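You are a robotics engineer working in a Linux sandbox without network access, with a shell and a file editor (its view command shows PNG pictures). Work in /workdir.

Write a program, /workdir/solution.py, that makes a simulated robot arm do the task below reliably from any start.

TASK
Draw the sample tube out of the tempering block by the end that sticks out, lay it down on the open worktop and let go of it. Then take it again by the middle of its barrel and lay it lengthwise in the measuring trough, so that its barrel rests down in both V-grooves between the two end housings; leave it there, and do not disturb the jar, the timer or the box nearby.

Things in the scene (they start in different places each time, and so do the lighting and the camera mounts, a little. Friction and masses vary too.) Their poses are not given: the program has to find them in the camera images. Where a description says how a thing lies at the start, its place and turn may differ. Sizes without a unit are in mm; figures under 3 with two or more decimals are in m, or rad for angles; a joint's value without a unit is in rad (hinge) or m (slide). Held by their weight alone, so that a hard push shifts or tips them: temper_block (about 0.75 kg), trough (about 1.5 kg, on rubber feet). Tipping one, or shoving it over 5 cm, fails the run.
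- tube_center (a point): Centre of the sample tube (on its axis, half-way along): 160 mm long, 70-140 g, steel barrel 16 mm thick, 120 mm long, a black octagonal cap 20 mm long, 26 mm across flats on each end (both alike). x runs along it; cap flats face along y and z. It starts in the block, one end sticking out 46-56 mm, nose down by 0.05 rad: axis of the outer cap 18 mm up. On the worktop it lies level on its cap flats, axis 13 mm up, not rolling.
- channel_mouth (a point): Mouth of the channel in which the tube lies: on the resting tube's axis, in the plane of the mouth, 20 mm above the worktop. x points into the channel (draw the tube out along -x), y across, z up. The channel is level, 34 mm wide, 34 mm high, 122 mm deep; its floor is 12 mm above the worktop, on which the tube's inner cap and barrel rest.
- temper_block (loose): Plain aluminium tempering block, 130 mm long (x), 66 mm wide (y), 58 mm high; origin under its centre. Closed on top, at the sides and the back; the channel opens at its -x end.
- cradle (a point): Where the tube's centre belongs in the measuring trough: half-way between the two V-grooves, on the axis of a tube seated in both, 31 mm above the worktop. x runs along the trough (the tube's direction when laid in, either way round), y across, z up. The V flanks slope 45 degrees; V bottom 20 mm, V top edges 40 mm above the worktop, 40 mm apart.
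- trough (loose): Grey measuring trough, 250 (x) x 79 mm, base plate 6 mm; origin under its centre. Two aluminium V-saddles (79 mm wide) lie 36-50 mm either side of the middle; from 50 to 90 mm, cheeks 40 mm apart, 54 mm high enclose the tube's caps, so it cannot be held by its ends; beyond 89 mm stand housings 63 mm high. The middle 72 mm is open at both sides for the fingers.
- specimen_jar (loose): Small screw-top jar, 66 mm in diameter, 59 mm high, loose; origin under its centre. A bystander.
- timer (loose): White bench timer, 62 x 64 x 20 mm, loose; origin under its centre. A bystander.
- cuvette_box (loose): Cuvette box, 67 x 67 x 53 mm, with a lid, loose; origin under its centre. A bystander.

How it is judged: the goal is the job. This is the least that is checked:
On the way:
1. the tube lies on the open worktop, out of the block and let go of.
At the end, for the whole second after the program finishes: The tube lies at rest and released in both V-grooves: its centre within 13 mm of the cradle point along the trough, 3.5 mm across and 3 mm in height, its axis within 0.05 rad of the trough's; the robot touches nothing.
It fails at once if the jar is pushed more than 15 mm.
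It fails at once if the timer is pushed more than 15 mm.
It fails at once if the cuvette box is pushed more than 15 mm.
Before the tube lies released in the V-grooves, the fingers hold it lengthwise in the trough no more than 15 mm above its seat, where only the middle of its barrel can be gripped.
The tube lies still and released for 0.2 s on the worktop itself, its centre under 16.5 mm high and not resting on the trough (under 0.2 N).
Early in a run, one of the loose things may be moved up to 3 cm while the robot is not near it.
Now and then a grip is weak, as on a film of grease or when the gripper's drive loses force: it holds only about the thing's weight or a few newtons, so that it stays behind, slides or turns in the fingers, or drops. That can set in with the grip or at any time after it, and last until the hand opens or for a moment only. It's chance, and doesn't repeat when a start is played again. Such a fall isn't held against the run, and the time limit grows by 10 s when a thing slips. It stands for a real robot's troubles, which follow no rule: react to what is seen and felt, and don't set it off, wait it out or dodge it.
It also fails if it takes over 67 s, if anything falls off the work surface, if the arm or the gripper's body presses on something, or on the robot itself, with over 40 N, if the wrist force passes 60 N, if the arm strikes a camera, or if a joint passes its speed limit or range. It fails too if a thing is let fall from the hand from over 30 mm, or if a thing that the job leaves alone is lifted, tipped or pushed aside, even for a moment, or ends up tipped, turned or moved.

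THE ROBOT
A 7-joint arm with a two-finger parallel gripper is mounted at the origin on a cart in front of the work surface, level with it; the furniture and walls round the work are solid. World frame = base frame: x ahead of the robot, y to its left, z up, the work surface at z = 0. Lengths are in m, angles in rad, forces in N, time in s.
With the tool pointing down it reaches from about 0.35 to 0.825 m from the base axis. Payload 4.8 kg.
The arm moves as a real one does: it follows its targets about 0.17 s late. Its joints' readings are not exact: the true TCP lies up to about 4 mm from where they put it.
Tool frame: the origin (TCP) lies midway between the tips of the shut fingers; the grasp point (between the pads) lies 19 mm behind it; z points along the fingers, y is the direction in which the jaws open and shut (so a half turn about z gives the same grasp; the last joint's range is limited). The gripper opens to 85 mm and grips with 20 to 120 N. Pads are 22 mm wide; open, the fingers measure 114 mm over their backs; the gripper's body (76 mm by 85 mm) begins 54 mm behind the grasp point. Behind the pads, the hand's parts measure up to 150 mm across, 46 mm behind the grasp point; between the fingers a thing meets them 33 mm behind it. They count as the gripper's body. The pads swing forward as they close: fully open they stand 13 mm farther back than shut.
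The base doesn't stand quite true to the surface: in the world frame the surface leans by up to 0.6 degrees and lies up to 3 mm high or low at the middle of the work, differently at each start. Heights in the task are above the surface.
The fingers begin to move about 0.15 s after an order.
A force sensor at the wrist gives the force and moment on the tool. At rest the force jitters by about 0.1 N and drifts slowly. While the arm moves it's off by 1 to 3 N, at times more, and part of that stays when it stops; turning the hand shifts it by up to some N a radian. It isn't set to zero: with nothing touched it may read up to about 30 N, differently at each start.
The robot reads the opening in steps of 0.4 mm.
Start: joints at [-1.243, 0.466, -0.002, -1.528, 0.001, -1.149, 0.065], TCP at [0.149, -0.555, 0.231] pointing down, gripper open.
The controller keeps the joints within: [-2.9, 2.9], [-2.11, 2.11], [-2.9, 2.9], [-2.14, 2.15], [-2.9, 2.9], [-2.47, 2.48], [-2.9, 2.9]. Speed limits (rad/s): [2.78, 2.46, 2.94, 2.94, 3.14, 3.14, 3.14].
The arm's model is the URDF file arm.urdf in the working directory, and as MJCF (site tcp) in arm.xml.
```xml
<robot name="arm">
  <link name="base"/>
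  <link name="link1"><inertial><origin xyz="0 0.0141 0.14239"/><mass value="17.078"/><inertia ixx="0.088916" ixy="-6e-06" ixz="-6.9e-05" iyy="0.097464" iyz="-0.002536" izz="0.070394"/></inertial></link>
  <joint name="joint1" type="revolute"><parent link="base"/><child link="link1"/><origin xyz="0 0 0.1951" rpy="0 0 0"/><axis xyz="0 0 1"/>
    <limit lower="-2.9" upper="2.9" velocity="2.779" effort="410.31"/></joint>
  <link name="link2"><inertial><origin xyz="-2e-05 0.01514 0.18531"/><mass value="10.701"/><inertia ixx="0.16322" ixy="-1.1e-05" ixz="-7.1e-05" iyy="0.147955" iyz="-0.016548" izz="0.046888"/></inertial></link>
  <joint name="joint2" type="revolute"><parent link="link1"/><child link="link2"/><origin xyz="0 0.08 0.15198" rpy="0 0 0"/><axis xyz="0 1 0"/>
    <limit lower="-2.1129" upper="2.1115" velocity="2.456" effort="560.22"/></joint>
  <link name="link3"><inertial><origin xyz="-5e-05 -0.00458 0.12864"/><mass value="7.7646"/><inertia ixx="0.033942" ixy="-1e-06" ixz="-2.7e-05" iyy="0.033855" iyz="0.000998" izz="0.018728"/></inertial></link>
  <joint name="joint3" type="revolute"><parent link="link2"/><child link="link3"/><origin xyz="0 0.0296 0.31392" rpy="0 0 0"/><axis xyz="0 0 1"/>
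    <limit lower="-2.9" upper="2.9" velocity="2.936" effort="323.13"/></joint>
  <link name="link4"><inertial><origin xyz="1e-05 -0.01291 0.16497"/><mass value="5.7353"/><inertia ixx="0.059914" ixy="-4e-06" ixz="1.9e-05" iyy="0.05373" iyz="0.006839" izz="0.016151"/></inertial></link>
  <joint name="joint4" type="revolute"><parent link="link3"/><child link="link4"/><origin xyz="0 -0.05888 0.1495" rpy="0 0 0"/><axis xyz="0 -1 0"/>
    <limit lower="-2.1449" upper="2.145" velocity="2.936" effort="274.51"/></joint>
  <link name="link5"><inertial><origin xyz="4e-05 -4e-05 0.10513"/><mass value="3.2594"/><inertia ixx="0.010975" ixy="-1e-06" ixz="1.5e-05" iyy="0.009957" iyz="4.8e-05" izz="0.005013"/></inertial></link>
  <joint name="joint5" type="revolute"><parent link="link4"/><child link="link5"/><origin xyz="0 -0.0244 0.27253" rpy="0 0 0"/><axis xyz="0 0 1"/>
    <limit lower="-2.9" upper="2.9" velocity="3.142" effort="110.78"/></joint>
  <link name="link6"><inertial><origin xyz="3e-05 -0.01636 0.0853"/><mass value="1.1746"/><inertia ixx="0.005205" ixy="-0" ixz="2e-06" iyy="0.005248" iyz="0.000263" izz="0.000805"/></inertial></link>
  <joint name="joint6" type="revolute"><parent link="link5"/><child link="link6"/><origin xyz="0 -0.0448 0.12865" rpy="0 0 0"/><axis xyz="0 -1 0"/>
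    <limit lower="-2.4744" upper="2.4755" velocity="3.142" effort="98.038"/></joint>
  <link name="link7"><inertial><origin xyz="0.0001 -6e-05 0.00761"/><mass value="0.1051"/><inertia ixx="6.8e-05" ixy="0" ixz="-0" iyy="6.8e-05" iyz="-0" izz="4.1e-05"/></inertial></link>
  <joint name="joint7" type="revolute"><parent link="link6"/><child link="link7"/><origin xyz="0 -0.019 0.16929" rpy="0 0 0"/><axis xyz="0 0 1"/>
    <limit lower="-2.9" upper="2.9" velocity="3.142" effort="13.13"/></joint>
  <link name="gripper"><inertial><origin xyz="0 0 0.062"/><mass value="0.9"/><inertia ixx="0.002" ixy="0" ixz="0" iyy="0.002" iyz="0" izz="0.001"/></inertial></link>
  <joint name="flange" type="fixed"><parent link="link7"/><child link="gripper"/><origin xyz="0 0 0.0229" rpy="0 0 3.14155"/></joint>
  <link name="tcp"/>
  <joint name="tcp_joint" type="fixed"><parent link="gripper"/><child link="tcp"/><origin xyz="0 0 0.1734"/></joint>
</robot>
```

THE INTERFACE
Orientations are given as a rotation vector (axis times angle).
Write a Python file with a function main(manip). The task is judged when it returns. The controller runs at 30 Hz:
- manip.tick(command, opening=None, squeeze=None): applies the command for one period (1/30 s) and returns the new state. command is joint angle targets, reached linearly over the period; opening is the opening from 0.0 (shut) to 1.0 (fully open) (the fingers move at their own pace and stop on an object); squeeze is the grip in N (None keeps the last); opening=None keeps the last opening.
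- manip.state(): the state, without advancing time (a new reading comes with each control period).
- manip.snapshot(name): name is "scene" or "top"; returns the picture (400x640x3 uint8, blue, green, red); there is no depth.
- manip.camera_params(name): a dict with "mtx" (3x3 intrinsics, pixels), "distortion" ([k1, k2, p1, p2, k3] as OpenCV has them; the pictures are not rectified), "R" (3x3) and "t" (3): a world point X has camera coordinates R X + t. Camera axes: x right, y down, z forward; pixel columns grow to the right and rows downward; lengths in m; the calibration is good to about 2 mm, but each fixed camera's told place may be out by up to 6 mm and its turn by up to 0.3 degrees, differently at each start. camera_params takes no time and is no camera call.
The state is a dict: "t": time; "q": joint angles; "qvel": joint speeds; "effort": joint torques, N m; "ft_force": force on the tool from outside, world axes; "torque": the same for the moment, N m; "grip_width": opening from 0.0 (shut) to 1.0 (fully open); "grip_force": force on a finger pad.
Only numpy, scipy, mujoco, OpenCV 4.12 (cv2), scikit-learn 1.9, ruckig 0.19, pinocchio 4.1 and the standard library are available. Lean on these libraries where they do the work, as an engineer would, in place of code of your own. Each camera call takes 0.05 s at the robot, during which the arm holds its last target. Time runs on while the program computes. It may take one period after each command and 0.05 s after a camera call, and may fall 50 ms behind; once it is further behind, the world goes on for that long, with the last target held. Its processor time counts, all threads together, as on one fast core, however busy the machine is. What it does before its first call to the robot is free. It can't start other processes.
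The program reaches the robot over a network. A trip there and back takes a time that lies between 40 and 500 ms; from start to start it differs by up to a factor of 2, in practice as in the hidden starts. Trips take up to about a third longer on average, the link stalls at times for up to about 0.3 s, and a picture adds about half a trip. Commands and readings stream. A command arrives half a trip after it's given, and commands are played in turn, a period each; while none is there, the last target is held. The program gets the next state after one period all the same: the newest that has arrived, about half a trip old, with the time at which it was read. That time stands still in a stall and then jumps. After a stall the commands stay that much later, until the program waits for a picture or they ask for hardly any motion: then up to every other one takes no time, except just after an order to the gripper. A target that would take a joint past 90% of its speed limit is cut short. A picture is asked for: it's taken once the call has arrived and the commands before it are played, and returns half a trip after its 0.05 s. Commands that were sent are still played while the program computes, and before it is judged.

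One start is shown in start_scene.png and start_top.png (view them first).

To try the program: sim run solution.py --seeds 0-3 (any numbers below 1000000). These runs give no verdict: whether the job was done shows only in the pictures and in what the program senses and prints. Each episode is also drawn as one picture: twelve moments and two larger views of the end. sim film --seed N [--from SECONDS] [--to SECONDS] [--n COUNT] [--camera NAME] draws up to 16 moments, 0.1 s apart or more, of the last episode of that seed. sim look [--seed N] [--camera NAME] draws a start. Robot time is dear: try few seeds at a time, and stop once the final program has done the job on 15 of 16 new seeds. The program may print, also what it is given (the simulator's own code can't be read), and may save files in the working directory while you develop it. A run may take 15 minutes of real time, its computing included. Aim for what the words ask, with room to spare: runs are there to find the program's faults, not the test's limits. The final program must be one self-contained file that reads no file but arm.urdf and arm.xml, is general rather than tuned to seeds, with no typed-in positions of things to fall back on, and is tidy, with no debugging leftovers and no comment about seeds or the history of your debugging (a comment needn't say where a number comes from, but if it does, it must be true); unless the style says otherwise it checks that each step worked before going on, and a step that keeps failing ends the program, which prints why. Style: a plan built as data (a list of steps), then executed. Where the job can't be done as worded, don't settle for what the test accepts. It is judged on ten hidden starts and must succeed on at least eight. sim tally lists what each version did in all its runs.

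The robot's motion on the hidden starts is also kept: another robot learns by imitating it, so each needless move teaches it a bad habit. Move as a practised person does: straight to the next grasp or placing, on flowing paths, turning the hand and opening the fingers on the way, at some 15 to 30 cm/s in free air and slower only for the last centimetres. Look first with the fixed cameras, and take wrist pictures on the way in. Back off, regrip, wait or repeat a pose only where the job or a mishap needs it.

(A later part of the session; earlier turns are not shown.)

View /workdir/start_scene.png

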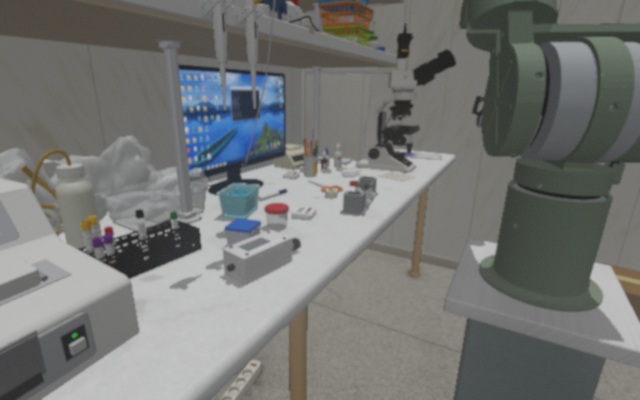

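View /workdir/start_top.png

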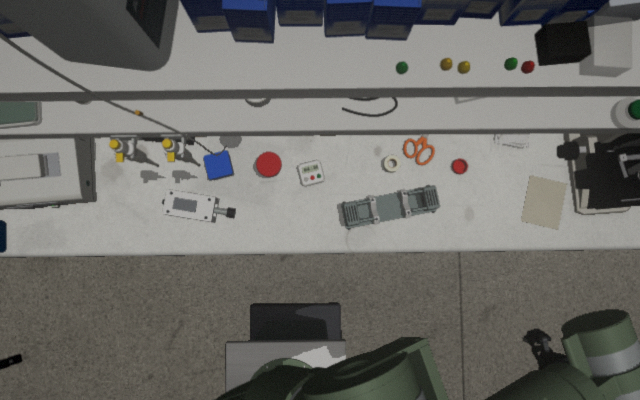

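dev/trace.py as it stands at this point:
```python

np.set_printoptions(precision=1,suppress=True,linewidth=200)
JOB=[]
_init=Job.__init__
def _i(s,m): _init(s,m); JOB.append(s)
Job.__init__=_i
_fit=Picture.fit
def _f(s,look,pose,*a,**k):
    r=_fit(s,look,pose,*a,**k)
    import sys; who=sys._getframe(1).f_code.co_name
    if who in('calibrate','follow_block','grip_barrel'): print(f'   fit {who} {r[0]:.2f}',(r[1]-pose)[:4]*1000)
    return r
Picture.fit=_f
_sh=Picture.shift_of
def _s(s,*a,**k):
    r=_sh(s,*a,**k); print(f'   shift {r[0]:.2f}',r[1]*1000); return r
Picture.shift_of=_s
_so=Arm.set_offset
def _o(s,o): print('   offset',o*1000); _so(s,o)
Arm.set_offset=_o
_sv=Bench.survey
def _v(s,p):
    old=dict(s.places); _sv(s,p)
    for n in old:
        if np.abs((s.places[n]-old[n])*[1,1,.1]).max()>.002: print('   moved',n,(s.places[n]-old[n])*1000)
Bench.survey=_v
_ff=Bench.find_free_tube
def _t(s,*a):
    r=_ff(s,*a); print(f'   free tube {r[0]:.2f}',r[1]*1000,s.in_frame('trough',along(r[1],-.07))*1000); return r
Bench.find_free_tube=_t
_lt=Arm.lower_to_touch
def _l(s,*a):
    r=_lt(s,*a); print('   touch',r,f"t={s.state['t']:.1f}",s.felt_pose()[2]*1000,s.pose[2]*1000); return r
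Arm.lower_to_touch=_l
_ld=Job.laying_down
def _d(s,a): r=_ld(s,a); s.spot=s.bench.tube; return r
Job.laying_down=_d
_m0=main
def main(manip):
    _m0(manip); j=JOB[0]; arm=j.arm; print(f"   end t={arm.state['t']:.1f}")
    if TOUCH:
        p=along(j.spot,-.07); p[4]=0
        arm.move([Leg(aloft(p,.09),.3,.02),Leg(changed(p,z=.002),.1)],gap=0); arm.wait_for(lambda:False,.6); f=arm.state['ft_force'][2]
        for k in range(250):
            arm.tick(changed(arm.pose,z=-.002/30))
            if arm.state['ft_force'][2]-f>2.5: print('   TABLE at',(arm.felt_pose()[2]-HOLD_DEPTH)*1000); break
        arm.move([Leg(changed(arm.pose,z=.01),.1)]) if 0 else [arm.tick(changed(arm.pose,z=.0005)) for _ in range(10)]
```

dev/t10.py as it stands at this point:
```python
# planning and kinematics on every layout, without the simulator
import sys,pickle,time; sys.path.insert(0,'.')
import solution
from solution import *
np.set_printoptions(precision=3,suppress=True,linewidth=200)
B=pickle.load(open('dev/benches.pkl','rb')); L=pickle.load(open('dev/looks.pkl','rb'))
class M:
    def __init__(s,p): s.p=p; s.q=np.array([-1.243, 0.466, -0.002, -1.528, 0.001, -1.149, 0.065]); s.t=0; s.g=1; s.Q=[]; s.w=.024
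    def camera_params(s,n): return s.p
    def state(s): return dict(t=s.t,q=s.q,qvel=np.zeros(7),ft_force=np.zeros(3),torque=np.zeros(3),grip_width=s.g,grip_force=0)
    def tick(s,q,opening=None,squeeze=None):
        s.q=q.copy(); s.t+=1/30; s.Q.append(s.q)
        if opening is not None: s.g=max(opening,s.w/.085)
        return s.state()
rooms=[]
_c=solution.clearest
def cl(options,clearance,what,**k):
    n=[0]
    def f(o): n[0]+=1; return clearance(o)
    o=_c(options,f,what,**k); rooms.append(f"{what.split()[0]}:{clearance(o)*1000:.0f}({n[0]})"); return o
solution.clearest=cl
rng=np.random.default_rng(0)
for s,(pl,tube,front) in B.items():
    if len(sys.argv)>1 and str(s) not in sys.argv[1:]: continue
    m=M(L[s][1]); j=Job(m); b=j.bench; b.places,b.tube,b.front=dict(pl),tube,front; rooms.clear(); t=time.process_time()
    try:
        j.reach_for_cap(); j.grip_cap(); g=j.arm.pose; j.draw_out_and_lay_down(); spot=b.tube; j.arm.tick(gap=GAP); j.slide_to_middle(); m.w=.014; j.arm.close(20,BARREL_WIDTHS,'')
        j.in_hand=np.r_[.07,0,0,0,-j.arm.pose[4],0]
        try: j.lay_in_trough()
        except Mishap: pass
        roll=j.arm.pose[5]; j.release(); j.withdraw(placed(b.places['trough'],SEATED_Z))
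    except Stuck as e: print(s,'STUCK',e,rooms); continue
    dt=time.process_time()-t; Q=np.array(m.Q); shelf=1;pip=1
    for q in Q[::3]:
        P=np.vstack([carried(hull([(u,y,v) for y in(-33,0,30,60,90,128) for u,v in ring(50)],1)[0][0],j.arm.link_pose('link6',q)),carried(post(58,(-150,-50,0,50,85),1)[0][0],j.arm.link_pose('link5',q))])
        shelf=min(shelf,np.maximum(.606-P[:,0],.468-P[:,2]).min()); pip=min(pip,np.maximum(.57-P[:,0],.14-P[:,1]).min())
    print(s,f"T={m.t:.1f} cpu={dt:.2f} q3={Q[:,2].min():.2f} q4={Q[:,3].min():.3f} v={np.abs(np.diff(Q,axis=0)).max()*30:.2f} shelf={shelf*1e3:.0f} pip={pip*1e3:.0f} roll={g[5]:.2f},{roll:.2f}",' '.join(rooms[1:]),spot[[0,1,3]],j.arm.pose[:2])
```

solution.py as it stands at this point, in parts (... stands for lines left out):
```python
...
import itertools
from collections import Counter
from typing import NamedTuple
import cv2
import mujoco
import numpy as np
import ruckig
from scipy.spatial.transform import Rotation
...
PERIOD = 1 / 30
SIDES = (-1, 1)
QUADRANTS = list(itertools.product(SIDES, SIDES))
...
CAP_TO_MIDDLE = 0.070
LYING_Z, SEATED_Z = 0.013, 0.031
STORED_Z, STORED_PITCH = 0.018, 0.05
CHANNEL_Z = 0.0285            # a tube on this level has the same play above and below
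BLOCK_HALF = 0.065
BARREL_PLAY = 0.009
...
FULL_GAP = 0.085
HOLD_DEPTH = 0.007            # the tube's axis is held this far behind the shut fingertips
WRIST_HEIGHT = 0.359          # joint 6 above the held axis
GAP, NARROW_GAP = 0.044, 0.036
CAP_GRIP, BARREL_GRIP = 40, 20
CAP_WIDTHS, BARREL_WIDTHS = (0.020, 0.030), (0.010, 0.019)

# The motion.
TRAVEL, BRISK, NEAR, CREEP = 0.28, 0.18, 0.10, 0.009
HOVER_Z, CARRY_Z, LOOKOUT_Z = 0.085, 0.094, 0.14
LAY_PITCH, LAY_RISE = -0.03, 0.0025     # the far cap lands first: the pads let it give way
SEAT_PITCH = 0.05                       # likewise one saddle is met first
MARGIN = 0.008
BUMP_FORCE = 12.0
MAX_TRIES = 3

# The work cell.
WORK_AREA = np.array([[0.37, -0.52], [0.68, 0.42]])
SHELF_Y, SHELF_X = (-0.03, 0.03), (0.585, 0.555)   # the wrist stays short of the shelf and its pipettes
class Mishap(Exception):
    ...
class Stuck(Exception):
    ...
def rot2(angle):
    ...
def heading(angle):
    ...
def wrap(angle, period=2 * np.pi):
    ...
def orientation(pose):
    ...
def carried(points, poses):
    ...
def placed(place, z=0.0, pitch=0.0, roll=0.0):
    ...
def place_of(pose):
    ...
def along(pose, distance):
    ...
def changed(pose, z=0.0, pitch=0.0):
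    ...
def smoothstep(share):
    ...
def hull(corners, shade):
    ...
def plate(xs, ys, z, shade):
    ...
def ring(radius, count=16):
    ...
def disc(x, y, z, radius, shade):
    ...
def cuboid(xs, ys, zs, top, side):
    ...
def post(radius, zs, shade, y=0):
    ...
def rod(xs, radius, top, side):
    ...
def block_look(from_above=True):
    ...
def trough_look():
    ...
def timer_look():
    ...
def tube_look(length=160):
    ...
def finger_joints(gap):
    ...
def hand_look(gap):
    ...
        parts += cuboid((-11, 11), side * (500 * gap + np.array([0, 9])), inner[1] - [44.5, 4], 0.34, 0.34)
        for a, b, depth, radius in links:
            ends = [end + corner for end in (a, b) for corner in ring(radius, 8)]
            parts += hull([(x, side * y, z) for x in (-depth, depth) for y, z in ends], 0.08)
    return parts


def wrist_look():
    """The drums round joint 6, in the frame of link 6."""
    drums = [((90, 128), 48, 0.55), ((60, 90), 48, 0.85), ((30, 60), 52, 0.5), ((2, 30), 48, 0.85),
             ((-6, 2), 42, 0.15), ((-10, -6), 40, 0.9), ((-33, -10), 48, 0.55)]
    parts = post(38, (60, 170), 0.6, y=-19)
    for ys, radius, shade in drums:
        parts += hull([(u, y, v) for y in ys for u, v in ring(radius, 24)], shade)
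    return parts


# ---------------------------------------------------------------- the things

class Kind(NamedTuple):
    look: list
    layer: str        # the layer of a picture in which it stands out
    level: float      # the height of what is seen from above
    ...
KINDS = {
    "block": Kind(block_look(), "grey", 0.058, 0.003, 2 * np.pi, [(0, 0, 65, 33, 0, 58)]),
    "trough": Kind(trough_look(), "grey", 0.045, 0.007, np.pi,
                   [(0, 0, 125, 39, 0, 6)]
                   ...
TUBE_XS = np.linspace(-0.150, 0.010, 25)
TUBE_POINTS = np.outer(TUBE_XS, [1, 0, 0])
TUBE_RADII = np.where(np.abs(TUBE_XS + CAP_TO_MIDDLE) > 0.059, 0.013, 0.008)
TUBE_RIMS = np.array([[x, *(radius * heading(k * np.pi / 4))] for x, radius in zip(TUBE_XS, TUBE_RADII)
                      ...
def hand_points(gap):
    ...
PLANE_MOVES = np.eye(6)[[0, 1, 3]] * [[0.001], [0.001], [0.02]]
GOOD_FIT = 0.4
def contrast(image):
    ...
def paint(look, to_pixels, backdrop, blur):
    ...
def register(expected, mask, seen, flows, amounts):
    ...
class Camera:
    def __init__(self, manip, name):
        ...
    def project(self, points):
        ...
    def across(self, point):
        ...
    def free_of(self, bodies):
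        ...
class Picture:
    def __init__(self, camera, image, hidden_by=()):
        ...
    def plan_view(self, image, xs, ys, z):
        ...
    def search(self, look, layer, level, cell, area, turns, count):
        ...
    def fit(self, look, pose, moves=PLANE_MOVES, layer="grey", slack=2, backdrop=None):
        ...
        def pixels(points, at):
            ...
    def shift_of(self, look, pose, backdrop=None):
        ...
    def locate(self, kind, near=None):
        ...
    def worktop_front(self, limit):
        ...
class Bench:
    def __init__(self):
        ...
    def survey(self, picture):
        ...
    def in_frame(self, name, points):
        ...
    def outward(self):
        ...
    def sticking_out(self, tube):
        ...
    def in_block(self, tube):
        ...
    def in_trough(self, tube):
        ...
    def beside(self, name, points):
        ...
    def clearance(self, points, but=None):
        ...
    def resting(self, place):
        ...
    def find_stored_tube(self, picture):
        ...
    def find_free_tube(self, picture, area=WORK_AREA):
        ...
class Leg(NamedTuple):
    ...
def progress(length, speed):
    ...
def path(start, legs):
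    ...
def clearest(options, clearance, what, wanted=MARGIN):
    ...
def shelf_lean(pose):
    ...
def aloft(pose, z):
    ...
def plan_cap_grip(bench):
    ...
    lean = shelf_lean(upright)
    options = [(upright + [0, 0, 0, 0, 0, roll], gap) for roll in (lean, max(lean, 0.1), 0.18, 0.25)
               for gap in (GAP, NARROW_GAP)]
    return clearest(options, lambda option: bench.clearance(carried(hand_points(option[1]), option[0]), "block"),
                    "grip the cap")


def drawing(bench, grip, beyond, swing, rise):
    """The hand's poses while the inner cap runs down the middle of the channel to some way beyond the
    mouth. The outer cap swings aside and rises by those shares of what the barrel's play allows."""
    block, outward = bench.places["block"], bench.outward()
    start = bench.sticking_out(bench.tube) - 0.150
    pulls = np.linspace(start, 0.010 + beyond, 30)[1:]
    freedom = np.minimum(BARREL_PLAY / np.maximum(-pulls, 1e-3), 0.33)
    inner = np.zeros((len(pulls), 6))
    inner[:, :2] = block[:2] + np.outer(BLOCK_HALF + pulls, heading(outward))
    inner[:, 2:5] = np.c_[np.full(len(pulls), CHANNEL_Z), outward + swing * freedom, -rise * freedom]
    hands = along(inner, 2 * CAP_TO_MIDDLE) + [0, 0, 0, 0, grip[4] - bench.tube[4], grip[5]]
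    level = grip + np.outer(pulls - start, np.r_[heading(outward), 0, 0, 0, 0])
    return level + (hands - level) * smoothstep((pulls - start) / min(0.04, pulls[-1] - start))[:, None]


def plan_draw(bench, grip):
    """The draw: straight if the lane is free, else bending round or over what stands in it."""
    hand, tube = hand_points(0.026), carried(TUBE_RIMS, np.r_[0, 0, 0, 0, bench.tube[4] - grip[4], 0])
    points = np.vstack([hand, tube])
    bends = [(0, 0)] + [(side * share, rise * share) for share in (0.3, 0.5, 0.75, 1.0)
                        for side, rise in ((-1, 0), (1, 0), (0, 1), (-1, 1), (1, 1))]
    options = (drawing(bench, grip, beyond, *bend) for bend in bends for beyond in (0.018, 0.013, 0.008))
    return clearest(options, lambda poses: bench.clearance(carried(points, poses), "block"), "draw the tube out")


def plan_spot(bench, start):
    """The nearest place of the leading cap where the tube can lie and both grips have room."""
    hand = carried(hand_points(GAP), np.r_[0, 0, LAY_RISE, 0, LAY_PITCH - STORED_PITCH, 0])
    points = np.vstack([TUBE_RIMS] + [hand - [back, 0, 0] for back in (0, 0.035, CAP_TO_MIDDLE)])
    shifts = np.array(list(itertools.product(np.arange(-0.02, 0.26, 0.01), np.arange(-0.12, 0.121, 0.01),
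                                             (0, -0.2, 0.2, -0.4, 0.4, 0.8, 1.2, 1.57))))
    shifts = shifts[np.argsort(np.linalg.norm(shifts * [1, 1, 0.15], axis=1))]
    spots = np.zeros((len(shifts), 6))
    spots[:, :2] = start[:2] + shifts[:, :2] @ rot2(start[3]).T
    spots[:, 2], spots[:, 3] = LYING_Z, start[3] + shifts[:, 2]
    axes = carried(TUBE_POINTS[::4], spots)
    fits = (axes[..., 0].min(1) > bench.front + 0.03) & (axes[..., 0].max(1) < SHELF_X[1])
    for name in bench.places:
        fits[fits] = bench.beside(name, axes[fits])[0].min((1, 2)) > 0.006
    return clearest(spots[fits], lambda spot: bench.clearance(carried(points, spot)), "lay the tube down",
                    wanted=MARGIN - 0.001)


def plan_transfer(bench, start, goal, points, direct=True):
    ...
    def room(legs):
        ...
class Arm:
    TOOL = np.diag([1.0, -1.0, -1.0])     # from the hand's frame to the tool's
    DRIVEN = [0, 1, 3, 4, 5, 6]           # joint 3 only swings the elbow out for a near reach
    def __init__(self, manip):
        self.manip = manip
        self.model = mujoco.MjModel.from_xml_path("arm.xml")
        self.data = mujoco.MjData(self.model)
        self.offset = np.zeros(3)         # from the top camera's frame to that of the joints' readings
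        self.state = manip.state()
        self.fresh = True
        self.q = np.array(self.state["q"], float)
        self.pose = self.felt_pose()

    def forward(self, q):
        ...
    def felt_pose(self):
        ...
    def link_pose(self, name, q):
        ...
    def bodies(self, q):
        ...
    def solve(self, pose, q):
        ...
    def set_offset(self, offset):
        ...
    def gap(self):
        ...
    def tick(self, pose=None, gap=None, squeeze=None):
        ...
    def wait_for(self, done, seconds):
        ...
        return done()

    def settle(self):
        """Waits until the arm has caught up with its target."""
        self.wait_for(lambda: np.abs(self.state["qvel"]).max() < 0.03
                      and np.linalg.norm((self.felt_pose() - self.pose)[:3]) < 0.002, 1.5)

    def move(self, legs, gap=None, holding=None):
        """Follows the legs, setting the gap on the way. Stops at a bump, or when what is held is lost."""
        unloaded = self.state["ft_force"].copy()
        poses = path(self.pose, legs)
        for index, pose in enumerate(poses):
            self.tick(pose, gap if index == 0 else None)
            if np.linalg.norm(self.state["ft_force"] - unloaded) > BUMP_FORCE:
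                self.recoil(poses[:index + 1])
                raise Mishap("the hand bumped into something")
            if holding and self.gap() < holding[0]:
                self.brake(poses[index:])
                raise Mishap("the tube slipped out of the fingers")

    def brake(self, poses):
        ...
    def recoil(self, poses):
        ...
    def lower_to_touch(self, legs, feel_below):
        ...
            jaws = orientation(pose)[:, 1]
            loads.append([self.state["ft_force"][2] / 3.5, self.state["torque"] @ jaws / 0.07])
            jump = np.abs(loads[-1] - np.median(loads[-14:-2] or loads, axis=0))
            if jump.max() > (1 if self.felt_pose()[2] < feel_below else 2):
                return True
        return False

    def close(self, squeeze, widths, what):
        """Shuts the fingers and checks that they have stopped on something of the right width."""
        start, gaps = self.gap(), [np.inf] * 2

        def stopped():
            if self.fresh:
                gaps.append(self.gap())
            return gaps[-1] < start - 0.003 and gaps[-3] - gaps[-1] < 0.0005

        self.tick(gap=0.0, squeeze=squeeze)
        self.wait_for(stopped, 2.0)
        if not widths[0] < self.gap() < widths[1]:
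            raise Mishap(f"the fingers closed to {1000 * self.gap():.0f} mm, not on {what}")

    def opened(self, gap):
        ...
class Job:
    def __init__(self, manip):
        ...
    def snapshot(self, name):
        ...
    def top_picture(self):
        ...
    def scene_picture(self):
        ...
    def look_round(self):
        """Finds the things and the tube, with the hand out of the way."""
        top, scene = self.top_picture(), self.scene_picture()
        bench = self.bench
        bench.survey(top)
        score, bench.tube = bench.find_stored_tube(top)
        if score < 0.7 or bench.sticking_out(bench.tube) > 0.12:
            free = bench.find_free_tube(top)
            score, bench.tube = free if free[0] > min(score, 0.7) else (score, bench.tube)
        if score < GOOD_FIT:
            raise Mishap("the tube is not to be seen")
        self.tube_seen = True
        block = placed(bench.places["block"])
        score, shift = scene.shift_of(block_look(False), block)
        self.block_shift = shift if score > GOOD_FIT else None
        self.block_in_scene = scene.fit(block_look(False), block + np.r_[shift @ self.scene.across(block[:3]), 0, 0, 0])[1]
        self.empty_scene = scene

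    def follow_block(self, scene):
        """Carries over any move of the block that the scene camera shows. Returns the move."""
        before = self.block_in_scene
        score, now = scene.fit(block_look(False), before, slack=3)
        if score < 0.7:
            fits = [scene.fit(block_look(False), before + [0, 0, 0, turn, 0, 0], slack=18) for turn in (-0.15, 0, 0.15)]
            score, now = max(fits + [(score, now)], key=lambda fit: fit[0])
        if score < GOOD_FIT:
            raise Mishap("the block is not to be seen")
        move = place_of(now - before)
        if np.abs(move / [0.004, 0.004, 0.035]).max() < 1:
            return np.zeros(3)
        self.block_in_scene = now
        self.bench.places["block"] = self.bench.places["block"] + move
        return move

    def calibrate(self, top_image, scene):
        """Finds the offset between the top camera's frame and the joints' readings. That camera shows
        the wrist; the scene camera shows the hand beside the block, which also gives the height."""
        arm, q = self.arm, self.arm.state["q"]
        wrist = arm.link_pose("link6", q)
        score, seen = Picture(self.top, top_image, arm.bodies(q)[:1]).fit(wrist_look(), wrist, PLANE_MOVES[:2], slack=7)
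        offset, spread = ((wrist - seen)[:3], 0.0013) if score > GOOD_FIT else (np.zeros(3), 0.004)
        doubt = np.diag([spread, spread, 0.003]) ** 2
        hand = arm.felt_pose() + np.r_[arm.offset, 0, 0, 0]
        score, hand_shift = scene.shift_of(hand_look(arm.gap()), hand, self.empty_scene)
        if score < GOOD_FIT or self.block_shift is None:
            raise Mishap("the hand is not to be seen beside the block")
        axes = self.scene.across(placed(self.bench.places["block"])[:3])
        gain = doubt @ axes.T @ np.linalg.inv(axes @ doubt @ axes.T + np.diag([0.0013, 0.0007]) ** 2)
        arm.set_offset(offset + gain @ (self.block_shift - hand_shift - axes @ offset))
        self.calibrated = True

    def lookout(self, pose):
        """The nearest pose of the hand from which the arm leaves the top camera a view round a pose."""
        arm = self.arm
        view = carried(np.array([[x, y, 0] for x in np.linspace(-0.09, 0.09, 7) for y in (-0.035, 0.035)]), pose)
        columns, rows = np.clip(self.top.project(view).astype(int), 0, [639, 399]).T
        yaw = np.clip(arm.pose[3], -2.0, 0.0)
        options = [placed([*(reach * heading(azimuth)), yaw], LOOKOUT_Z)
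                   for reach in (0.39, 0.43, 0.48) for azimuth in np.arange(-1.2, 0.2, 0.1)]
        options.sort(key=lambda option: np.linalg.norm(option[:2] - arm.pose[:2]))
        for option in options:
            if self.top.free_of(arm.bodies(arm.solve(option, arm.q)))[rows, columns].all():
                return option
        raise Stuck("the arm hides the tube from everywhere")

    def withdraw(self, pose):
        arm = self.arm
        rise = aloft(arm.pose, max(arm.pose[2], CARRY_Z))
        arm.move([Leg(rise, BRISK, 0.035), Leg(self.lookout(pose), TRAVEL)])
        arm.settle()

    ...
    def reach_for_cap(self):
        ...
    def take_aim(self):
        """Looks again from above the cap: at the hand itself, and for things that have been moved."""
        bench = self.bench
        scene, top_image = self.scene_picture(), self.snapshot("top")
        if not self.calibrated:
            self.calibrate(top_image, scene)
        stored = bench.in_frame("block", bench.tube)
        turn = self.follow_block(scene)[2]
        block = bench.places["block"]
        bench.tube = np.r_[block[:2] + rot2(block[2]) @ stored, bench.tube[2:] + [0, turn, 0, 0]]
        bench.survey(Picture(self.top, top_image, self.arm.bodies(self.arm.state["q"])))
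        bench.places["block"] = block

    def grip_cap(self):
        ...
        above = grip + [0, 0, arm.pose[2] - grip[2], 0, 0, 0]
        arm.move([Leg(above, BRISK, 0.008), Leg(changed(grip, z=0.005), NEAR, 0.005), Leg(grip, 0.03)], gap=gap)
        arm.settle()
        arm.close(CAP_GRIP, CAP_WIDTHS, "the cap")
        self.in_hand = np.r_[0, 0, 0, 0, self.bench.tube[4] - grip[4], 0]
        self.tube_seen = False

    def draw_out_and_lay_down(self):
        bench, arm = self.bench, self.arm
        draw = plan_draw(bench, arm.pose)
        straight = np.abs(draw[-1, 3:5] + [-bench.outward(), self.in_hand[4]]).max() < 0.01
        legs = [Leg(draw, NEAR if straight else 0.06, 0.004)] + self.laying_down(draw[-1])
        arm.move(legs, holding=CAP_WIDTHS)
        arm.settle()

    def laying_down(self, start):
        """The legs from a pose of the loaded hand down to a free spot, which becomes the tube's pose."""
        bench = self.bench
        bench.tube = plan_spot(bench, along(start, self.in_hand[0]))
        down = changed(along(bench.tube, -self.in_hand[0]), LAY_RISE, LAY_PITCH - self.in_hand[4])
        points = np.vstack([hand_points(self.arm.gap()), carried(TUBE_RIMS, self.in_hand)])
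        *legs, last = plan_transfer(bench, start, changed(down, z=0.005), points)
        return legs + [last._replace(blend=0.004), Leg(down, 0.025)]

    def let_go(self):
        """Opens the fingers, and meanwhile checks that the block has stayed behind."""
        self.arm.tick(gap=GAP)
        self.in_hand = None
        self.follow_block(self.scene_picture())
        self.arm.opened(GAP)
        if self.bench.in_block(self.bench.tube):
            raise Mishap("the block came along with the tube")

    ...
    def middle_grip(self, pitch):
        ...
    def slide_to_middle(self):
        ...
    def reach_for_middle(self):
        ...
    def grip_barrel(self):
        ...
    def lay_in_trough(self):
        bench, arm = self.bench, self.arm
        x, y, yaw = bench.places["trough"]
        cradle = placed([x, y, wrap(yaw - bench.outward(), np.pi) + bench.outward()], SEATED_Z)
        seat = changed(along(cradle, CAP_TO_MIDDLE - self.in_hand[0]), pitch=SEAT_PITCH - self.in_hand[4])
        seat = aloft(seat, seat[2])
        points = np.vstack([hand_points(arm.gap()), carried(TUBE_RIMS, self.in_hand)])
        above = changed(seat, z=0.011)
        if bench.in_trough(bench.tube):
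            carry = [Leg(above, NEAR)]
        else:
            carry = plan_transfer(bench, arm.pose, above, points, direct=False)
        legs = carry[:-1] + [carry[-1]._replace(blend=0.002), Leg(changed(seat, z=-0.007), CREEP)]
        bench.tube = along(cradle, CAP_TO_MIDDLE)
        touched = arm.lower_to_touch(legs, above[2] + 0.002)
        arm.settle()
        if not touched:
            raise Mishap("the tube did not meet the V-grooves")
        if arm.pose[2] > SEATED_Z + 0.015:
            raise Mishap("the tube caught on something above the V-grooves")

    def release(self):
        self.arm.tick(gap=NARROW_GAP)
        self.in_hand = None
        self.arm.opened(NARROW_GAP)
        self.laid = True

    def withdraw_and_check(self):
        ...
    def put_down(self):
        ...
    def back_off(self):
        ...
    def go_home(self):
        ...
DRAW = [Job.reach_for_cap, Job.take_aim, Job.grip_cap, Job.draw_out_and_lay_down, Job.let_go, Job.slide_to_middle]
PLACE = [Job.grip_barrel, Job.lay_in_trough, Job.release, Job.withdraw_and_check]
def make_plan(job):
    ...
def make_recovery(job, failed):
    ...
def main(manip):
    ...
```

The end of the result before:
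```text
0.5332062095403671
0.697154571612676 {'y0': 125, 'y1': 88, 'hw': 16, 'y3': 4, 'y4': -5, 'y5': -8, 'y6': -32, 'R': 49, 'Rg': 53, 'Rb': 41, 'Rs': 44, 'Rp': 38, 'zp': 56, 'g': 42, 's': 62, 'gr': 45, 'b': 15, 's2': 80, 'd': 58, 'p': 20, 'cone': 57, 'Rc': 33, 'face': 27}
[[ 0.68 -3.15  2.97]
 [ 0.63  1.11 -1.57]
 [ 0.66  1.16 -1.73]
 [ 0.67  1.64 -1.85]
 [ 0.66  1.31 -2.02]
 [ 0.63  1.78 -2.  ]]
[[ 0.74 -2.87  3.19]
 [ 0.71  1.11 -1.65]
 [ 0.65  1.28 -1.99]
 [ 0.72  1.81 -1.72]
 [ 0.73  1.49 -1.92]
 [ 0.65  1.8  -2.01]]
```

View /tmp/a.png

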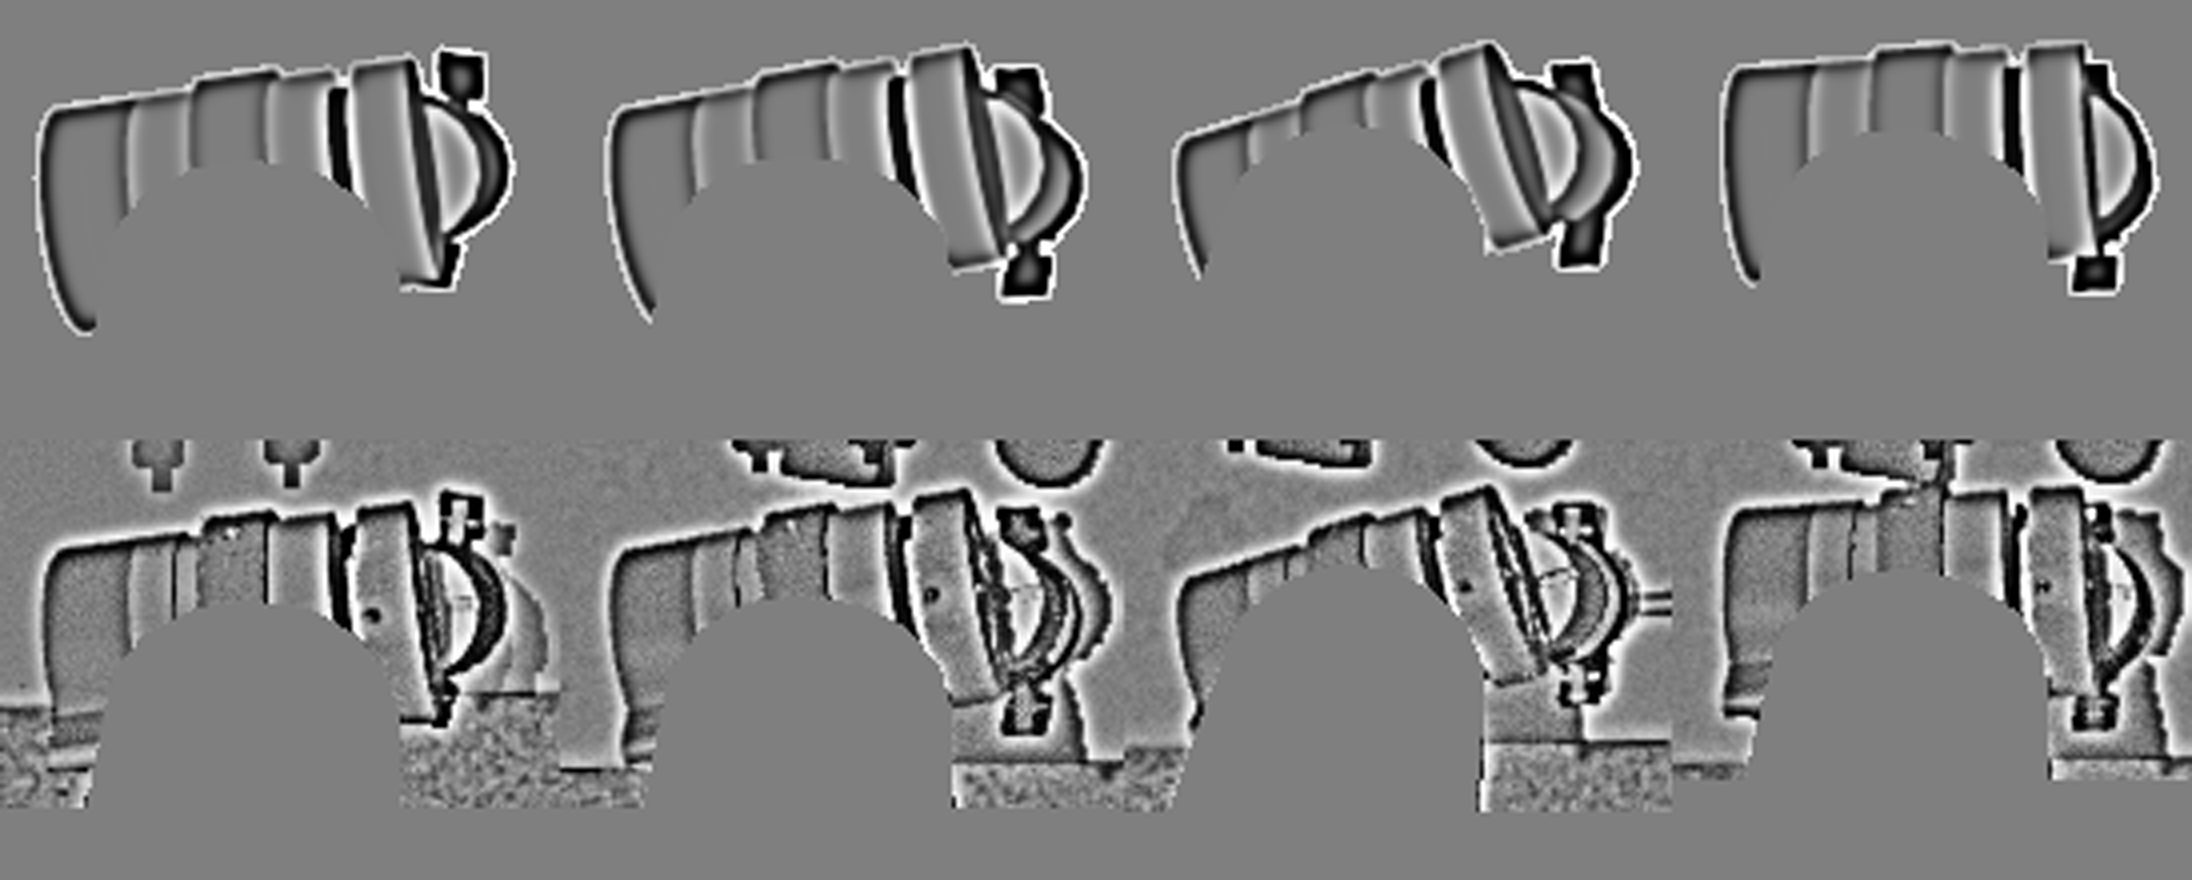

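```bash
cd /workdir; python - <<'E'
exec(open('dev/ed.py').read())
def SEC(a,b,new):
    global s
    i=s.index(a); j=s.index(b,i); s=s[:i]+new+s[j:]
SEC('def wrist_look','# ------','''def wrist_look():
    """The hand's shaft and the drums round joint 6, in the frame of link 6."""
    drums = [((88, 125), 49, 0.42), ((61, 88), 49, 0.62), ((29, 61), 53, 0.45), ((4, 29), 49, 0.62),
             ((-5, 4), 41, 0.15), ((-8, -5), 44, 0.8), ((-32, -8), 49, 0.58), ((-32,), 49, 0.27)]
    parts = post(38, (56, 170), 0.2, y=-19) + post(33, (56,), 0.57, y=-19)
    for ys, radius, shade in drums:
        parts += hull([(u, y, v) for y in ys for u, v in ring(radius, 24)], shade)
    return parts


''')
SEC('    def follow_block','    def lookout','''    def follow_block(self, scene):
        """Carries over any move of the block that the scene camera shows. That camera sees a shift well
        and a turn poorly, so only a clear turn counts."""
        before = self.block_in_scene
        score, now = scene.fit(block_look(False), before, PLANE_MOVES[:2], slack=18)
        turned_score, turned = scene.fit(block_look(False), now)
        if turned_score > score + 0.04 and abs(turned[3] - now[3]) > 0.05:
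            score, now = turned_score, turned
        if score < GOOD_FIT:
            raise Mishap("the block is not to be seen")
        move = place_of(now - before)
        if np.linalg.norm(move) > 0.0035:
            self.block_in_scene = now
            self.bench.places["block"] = self.bench.places["block"] + move

    def calibrate(self, top_image, scene):
        """Finds the offset between the top camera's frame and the joints' readings. That camera shows
        the wrist; the scene camera shows the hand beside the block, which also gives the height."""
        arm, q = self.arm, self.arm.state["q"]
        wrist, hand = arm.link_pose("link6", q), arm.felt_pose() + np.r_[arm.offset, 0, 0, 0]
        look = [((carried(corners, hand) - wrist[:3]) @ orientation(wrist), shade)
                for corners, shade in reversed(hand_look(arm.gap()))] + wrist_look()
        score, seen = Picture(self.top, top_image, arm.bodies(q)[:1]).fit(look, wrist, PLANE_MOVES[:2], slack=7)
        offset, spread = ((wrist - seen)[:3], 0.001) if score > GOOD_FIT else (np.zeros(3), 0.004)
        doubt = np.diag([spread, spread, 0.003]) ** 2
        score, hand_shift = scene.shift_of(hand_look(arm.gap()), hand, self.empty_scene)
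        if score < GOOD_FIT:
            raise Mishap("the hand is not to be seen")
        axes = self.scene.across(self.block_in_scene[:3])
        gain = doubt @ axes.T @ np.linalg.inv(axes @ doubt @ axes.T + np.diag([0.0015, 0.0007]) ** 2)
        arm.set_offset(offset + gain @ (self.block_shift - hand_shift - axes @ offset))
        self.calibrated = True

''')
SEC('        score, shift = scene.shift_of(block_look','        self.empty_scene = scene','''        score, self.block_shift = scene.shift_of(block_look(False), block)
        if score < GOOD_FIT and not self.calibrated:
            raise Mishap("the scene camera does not show the block")
        self.block_in_scene = scene.fit(block_look(False), block, PLANE_MOVES[:2], slack=9)[1]
''')
R('''        stored = bench.in_frame("block", bench.tube)
        turn = self.follow_block(scene)[2]
        block = bench.places["block"]
        bench.tube = np.r_[block[:2] + rot2(block[2]) @ stored, bench.tube[2:] + [0, turn, 0, 0]]
''','''        stored, yaw = bench.in_frame("block", bench.tube), bench.outward()
        self.follow_block(scene)
        block = bench.places["block"]
        bench.tube = np.r_[block[:2] + rot2(block[2]) @ stored, bench.tube[2:] + [0, bench.outward() - yaw, 0, 0]]
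''')
SEC('def drawing(','def plan_spot','''def drawing(bench, grip, beyond, swing, rise):
    """The hand's poses while the inner cap runs down the middle of the channel to some way beyond the
    mouth, and the tube takes on the pitch for laying it down. The outer cap swings aside and rises
    by the given shares of what the barrel's play allows."""
    outward = bench.outward()
    start = bench.sticking_out(bench.tube) - 0.150
    pulls = np.linspace(start, 0.010 + beyond, 30)[1:]
    share = (pulls - start) / (pulls[-1] - start)
    freedom = np.minimum(BARREL_PLAY / np.maximum(-pulls, 1e-3), 0.33)
    pitches = np.interp(share, (0, 1), (bench.tube[4], LAY_PITCH))
    inner = np.zeros((len(pulls), 6))
    inner[:, :2] = bench.places["block"][:2] + np.outer(BLOCK_HALF + pulls, heading(outward))
    inner[:, 2:5] = np.c_[np.full(len(pulls), CHANNEL_Z), outward + swing * freedom, -rise * freedom if rise else pitches]
    hands = along(inner, 2 * CAP_TO_MIDDLE) + [0, 0, 0, 0, grip[4] - bench.tube[4], grip[5]]
    level = grip + np.outer(pulls - start, np.r_[heading(outward), 0, 0, 0, 0])
    return level + (hands - level) * smoothstep((pulls - start) / min(0.04, pulls[-1] - start))[:, None]


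def plan_draw(bench, grip):
    """The leg that draws the tube: straight if the lane is free, else bending round or over what is in it."""
    tube = carried(TUBE_RIMS, np.r_[0, 0, 0, 0, bench.tube[4] - grip[4], 0])
    points = np.vstack([hand_points(0.026), tube])
    bends = [(0, 0)] + [(side * share, rise * share) for share in (0.3, 0.5, 0.75, 1.0)
                        for side, rise in ((-1, 0), (1, 0), (0, 1), (-1, 1), (1, 1))]
    options = (Leg(drawing(bench, grip, beyond, *bend), 0.06 if any(bend) else NEAR, 0.003)
               for bend in bends for beyond in (0.018, 0.013, 0.008))
    return clearest(options, lambda leg: bench.clearance(carried(points, leg.via), "block"), "draw the tube out")


''')
R('''TRAVEL, BRISK, NEAR, CREEP = 0.28, 0.18, 0.10, 0.009''','''TRAVEL, BRISK, NEAR = 0.28, 0.18, 0.10''')
R('''LAY_PITCH, LAY_RISE = -0.03, 0.0025     # the far cap lands first: the pads let it give way
SEAT_PITCH = 0.05                       # likewise one saddle is met first
''','''LAY_PITCH = -0.05             # the far cap lands first, softly, as the tube turns between the pads
SEAT_PITCH = 0.06             # likewise one saddle is met first
TOUCH_FORCE, TOUCH_TORQUE = 4.0, 0.08
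''')
R("np.r_[0, 0, LAY_RISE, 0, LAY_PITCH - STORED_PITCH, 0]","np.r_[0, 0, 0, 0, LAY_PITCH - STORED_PITCH, 0]")
SEC('    def move(self','    def close(','''    def move(self, legs, gap=None, holding=None, feeling=0):
        """Follows the legs, setting the gap on the way. A bump is a mishap, and so is the loss of what is
        held. On the last legs, as many as feeling says, it stops at a touch and returns the hand's pose there."""
        if holding is None:
            self.unloaded = self.state["ft_force"].copy()
        poses, loads = path(self.pose, legs), []
        feel_from = len(path(self.pose, legs[:-feeling])) + 3 if feeling else np.inf
        for index, pose in enumerate(poses):
            self.tick(pose, gap if index == 0 else None)
            if index >= feel_from:
                self.wait_for(lambda: self.fresh, 0.5)
            if holding and self.gap() < holding[0]:
                self.brake(poses[index:])
                raise Mishap("the tube slipped out of the fingers")
            loads.append([self.state["ft_force"][2] / TOUCH_FORCE,
                          self.state["torque"] @ orientation(pose)[:, 1] / TOUCH_TORQUE])
            if index >= feel_from and np.abs(loads[-2:] - np.median(loads[-12:-2], axis=0)).max(1).min() > 1:
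                return self.felt_pose()
            if np.linalg.norm(self.state["ft_force"] - self.unloaded) > BUMP_FORCE:
                self.recoil(poses[:index + 1])
                raise Mishap("the hand bumped into something")
        return None

    def brake(self, poses):
        for index in np.cumsum(np.linspace(0.9, 0.1, 7)):
            self.tick(np.array([np.interp(index, np.arange(len(poses)), column) for column in poses.T]))

    def recoil(self, poses):
        """Goes back along the poses passed, to a little before where the hand has got to."""
        reached = np.argmin(np.linalg.norm(poses[:, :3] - self.felt_pose()[:3], axis=1))
        for pose in np.linspace(self.pose, poses[max(reached - 2, 0)], 5)[1:]:
            self.tick(pose)
        self.settle()

    def rest_at(self, z):
        """Takes back what the target has run on below a height, and comes to rest."""
        for pose in np.linspace(self.pose, changed(self.pose, z=max(z - self.pose[2], 0)), 4)[1:]:
            self.tick(pose)
        self.settle()

''')
R('''        self.fresh = True
''','''        self.fresh = True                 # whether the last period brought a new state
        self.unloaded = self.state["ft_force"].copy()
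''')
SEC('    def draw_out_and_lay_down','    def let_go','''    def draw_out_and_lay_down(self):
        self.lay_down([plan_draw(self.bench, self.arm.pose)], CAP_WIDTHS)

    def lay_down(self, legs, widths):
        """Goes on from the legs to a free spot, and lowers the tube until its far cap is felt to land."""
        bench, arm = self.bench, self.arm
        start = legs[-1].via[-1] if legs else arm.pose
        bench.tube = plan_spot(bench, along(start, self.in_hand[0]))
        down = changed(along(bench.tube, -self.in_hand[0]), pitch=LAY_PITCH - self.in_hand[4])
        head_start = -LAY_PITCH * (2 * CAP_TO_MIDDLE - self.in_hand[0])
        points = np.vstack([hand_points(arm.gap()), carried(TUBE_RIMS, self.in_hand)])
        *transfer, descent = plan_transfer(bench, start, changed(down, z=head_start + 0.005), points)
        legs = legs + transfer + [descent._replace(blend=0.001), Leg(changed(down, z=0.002), 0.013)]
        touch = arm.move(legs, holding=widths, feeling=1)
        arm.rest_at(down[2] if touch is None else touch[2] - head_start + 0.003)

''')
SEC('        above = changed(seat, z=0.011)','    def release','''        above = changed(seat, z=0.010)
        if bench.in_trough(bench.tube):
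            *carry, descent = Leg(changed(above, z=0.004), NEAR), Leg(above, NEAR)
        else:
            *carry, descent = plan_transfer(bench, arm.pose, above, points, direct=False)
        legs = carry + [descent._replace(blend=0.001), Leg(changed(seat, z=-0.008), 0.009)]
        bench.tube = along(cradle, CAP_TO_MIDDLE)
        touch = arm.move(legs, holding=BARREL_WIDTHS, feeling=2)
        if touch is None:
            raise Mishap("the tube did not meet the V-grooves")
        arm.rest_at(touch[2] - 0.002)
        if touch[2] > SEATED_Z + 0.016:
            raise Mishap("the tube caught on something above the V-grooves")

''')
R('''        arm = self.arm
        if self.bench.in_block(along(arm.pose, self.in_hand[0])):
            return
        arm.move(self.laying_down(arm.pose), holding=BARREL_WIDTHS)
        arm.settle()
''','''        if not self.bench.in_block(along(self.arm.pose, self.in_hand[0])):
            self.lay_down([], BARREL_WIDTHS)
''')
W()
t=open('dev/trace.py').read()
i=t.index('_lt=Arm.lower_to_touch'); j=t.index('_m0=main')
t=t[:i]+'''_mv=Arm.move
def _l(s,*a,**k):
    r=_mv(s,*a,**k)
    if k.get('feeling'): print('   touch',None if r is None else round(r[2]*1000,1),f"t={s.state['t']:.1f} cmd",round(s.pose[2]*1000,1))
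    return r
Arm.move=_l
_ld=Job.lay_down
def _d(s,*a): _ld(s,*a); s.spot=s.bench.tube
Job.lay_down=_d
'''+t[j:].replace("if TOUCH:","if TOUCH and j.laid and j.bench.in_trough(j.bench.tube):")
open('dev/trace.py','w').write(t)
E
sed -i 's/j.lay_in_trough()/j.lay_in_trough()/' dev/t10.py; OMP_NUM_THREADS=1 python dev/t10.py 3 4 7 14 15 48
cat > dev/mk.sh <<'E'
(cat solution.py; echo "TOUCH=$1"; cat dev/trace.py dev/rec.py) > dev/x.py
E
sh dev/mk.sh 1; sim run dev/x.py --seeds 3-4
```

```text
3 T=13.9 cpu=0.41 q3=-0.16 q4=-2.099 v=1.00 shelf=22 pip=55 roll=0.00,0.14 grip:38(1) draw:44(1) lay:18(1) carry:17(1) carry:17(1) [ 0.476 -0.06  -1.531] [ 0.377 -0.206]
4 T=13.5 cpu=0.38 q3=-0.21 q4=-2.111 v=1.08 shelf=31 pip=75 roll=0.00,0.05 grip:50(1) draw:12(1) lay:8(4) carry:7(1) carry:7(1) [ 0.426 -0.09  -1.733] [ 0.342 -0.187]
7 T=16.1 cpu=0.72 q3=-0.21 q4=-2.103 v=1.23 shelf=26 pip=48 roll=0.00,0.11 grip:50(1) draw:5(63) lay:8(140) carry:3(2) carry:8(1) [ 0.449 -0.178 -2.008] [ 0.355 -0.243]
14 T=15.4 cpu=0.46 q3=-0.11 q4=-2.090 v=0.90 shelf=24 pip=24 roll=0.07,0.15 grip:30(1) draw:11(13) lay:7(19) carry:14(1) carry:14(1) [ 0.505 -0.016 -1.52 ] [ 0.377 -0.206]
15 T=14.5 cpu=0.44 q3=-0.47 q4=-2.115 v=1.48 shelf=26 pip=66 roll=0.00,0.08 grip:50(1) draw:50(1) lay:18(1) carry:17(1) carry:17(1) [ 0.435 -0.002 -1.745] [ 0.342 -0.187]
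48 T=15.6 cpu=0.50 q3=-0.12 q4=-2.096 v=0.93 shelf=30 pip=25 roll=0.00,0.05 grip:20(1) draw:13(13) lay:10(24) carry:14(1) carry:14(1) [ 0.472 -0.018 -1.591] [ 0.355 -0.243]
seed 3: stopped at 8.76 s: the force at the wrist passed 60 N (8.76 s, 0.28 s of it while the program computed)
  peaks (forces smoothed over 0.04 s; joint_speed as a share of its limit): {'wrist_N': 63.77, 'joint_speed': 0.34}
  printed:
       shift 0.82 [-5.2 -3.7]
       fit calibrate 0.70 [ 1.1 -1.7  0.   0. ]
       shift 0.83 [-4.   2.7]
       offset [-1.   2.1 -5.6]
       fit follow_block 0.63 [-0.4  0.1  0.   0. ]
       fit follow_block 0.63 [-0.1 -0.   0.  -3.2]
       moved trough [20.8 -8.1  1.1]
       touch 18.9 t=8.5 cmd 15.0
    saved 3
seed 4: ran (24.0 s, 0.46 s of it while the program computed)
  peaks (forces smoothed over 0.04 s; joint_speed as a share of its limit): {'wrist_N': 26.87, 'joint_speed': 0.39}
  printed:
       shift 0.81 [-2.3  5.7]
       fit calibrate 0.74 [-2.8  3.3  0.   0. ]
       shift 0.73 [-2.7  3.5]
       offset [ 2.5 -3.5  0.4]
       fit follow_block 0.65 [-0.1  0.2  0.   0. ]
       fit follow_block 0.67 [ 0.9  0.1  0.  21. ]
       moved trough [17.5 -8.7 -1.5]
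       touch 18.3 t=8.4 cmd 15.0
       fit follow_block 0.82 [-0.1  0.2  0.   0. ]
       fit follow_block 0.82 [ 0.4  0.2  0.  20.8]
       fit grip_barrel 0.92 [-1.   0.6  0.   0. ]
       offset [ 3.6 -3.7  0.4]
       touch 31.8 t=14.1 cmd 29.7
       free tube 0.70 [  501.6  -332.8    31.  -1589.7     0.      0. ] [-2.2  1.1]
    The tube lies in the V-grooves.
       end t=16.6
       TABLE at 2.4693631622146563
    saved 4
seed 3 drawn, picture: /workdir/pics/film_6_3.png
seed 4 drawn, picture: /workdir/pics/film_6_4.png
2 run
```

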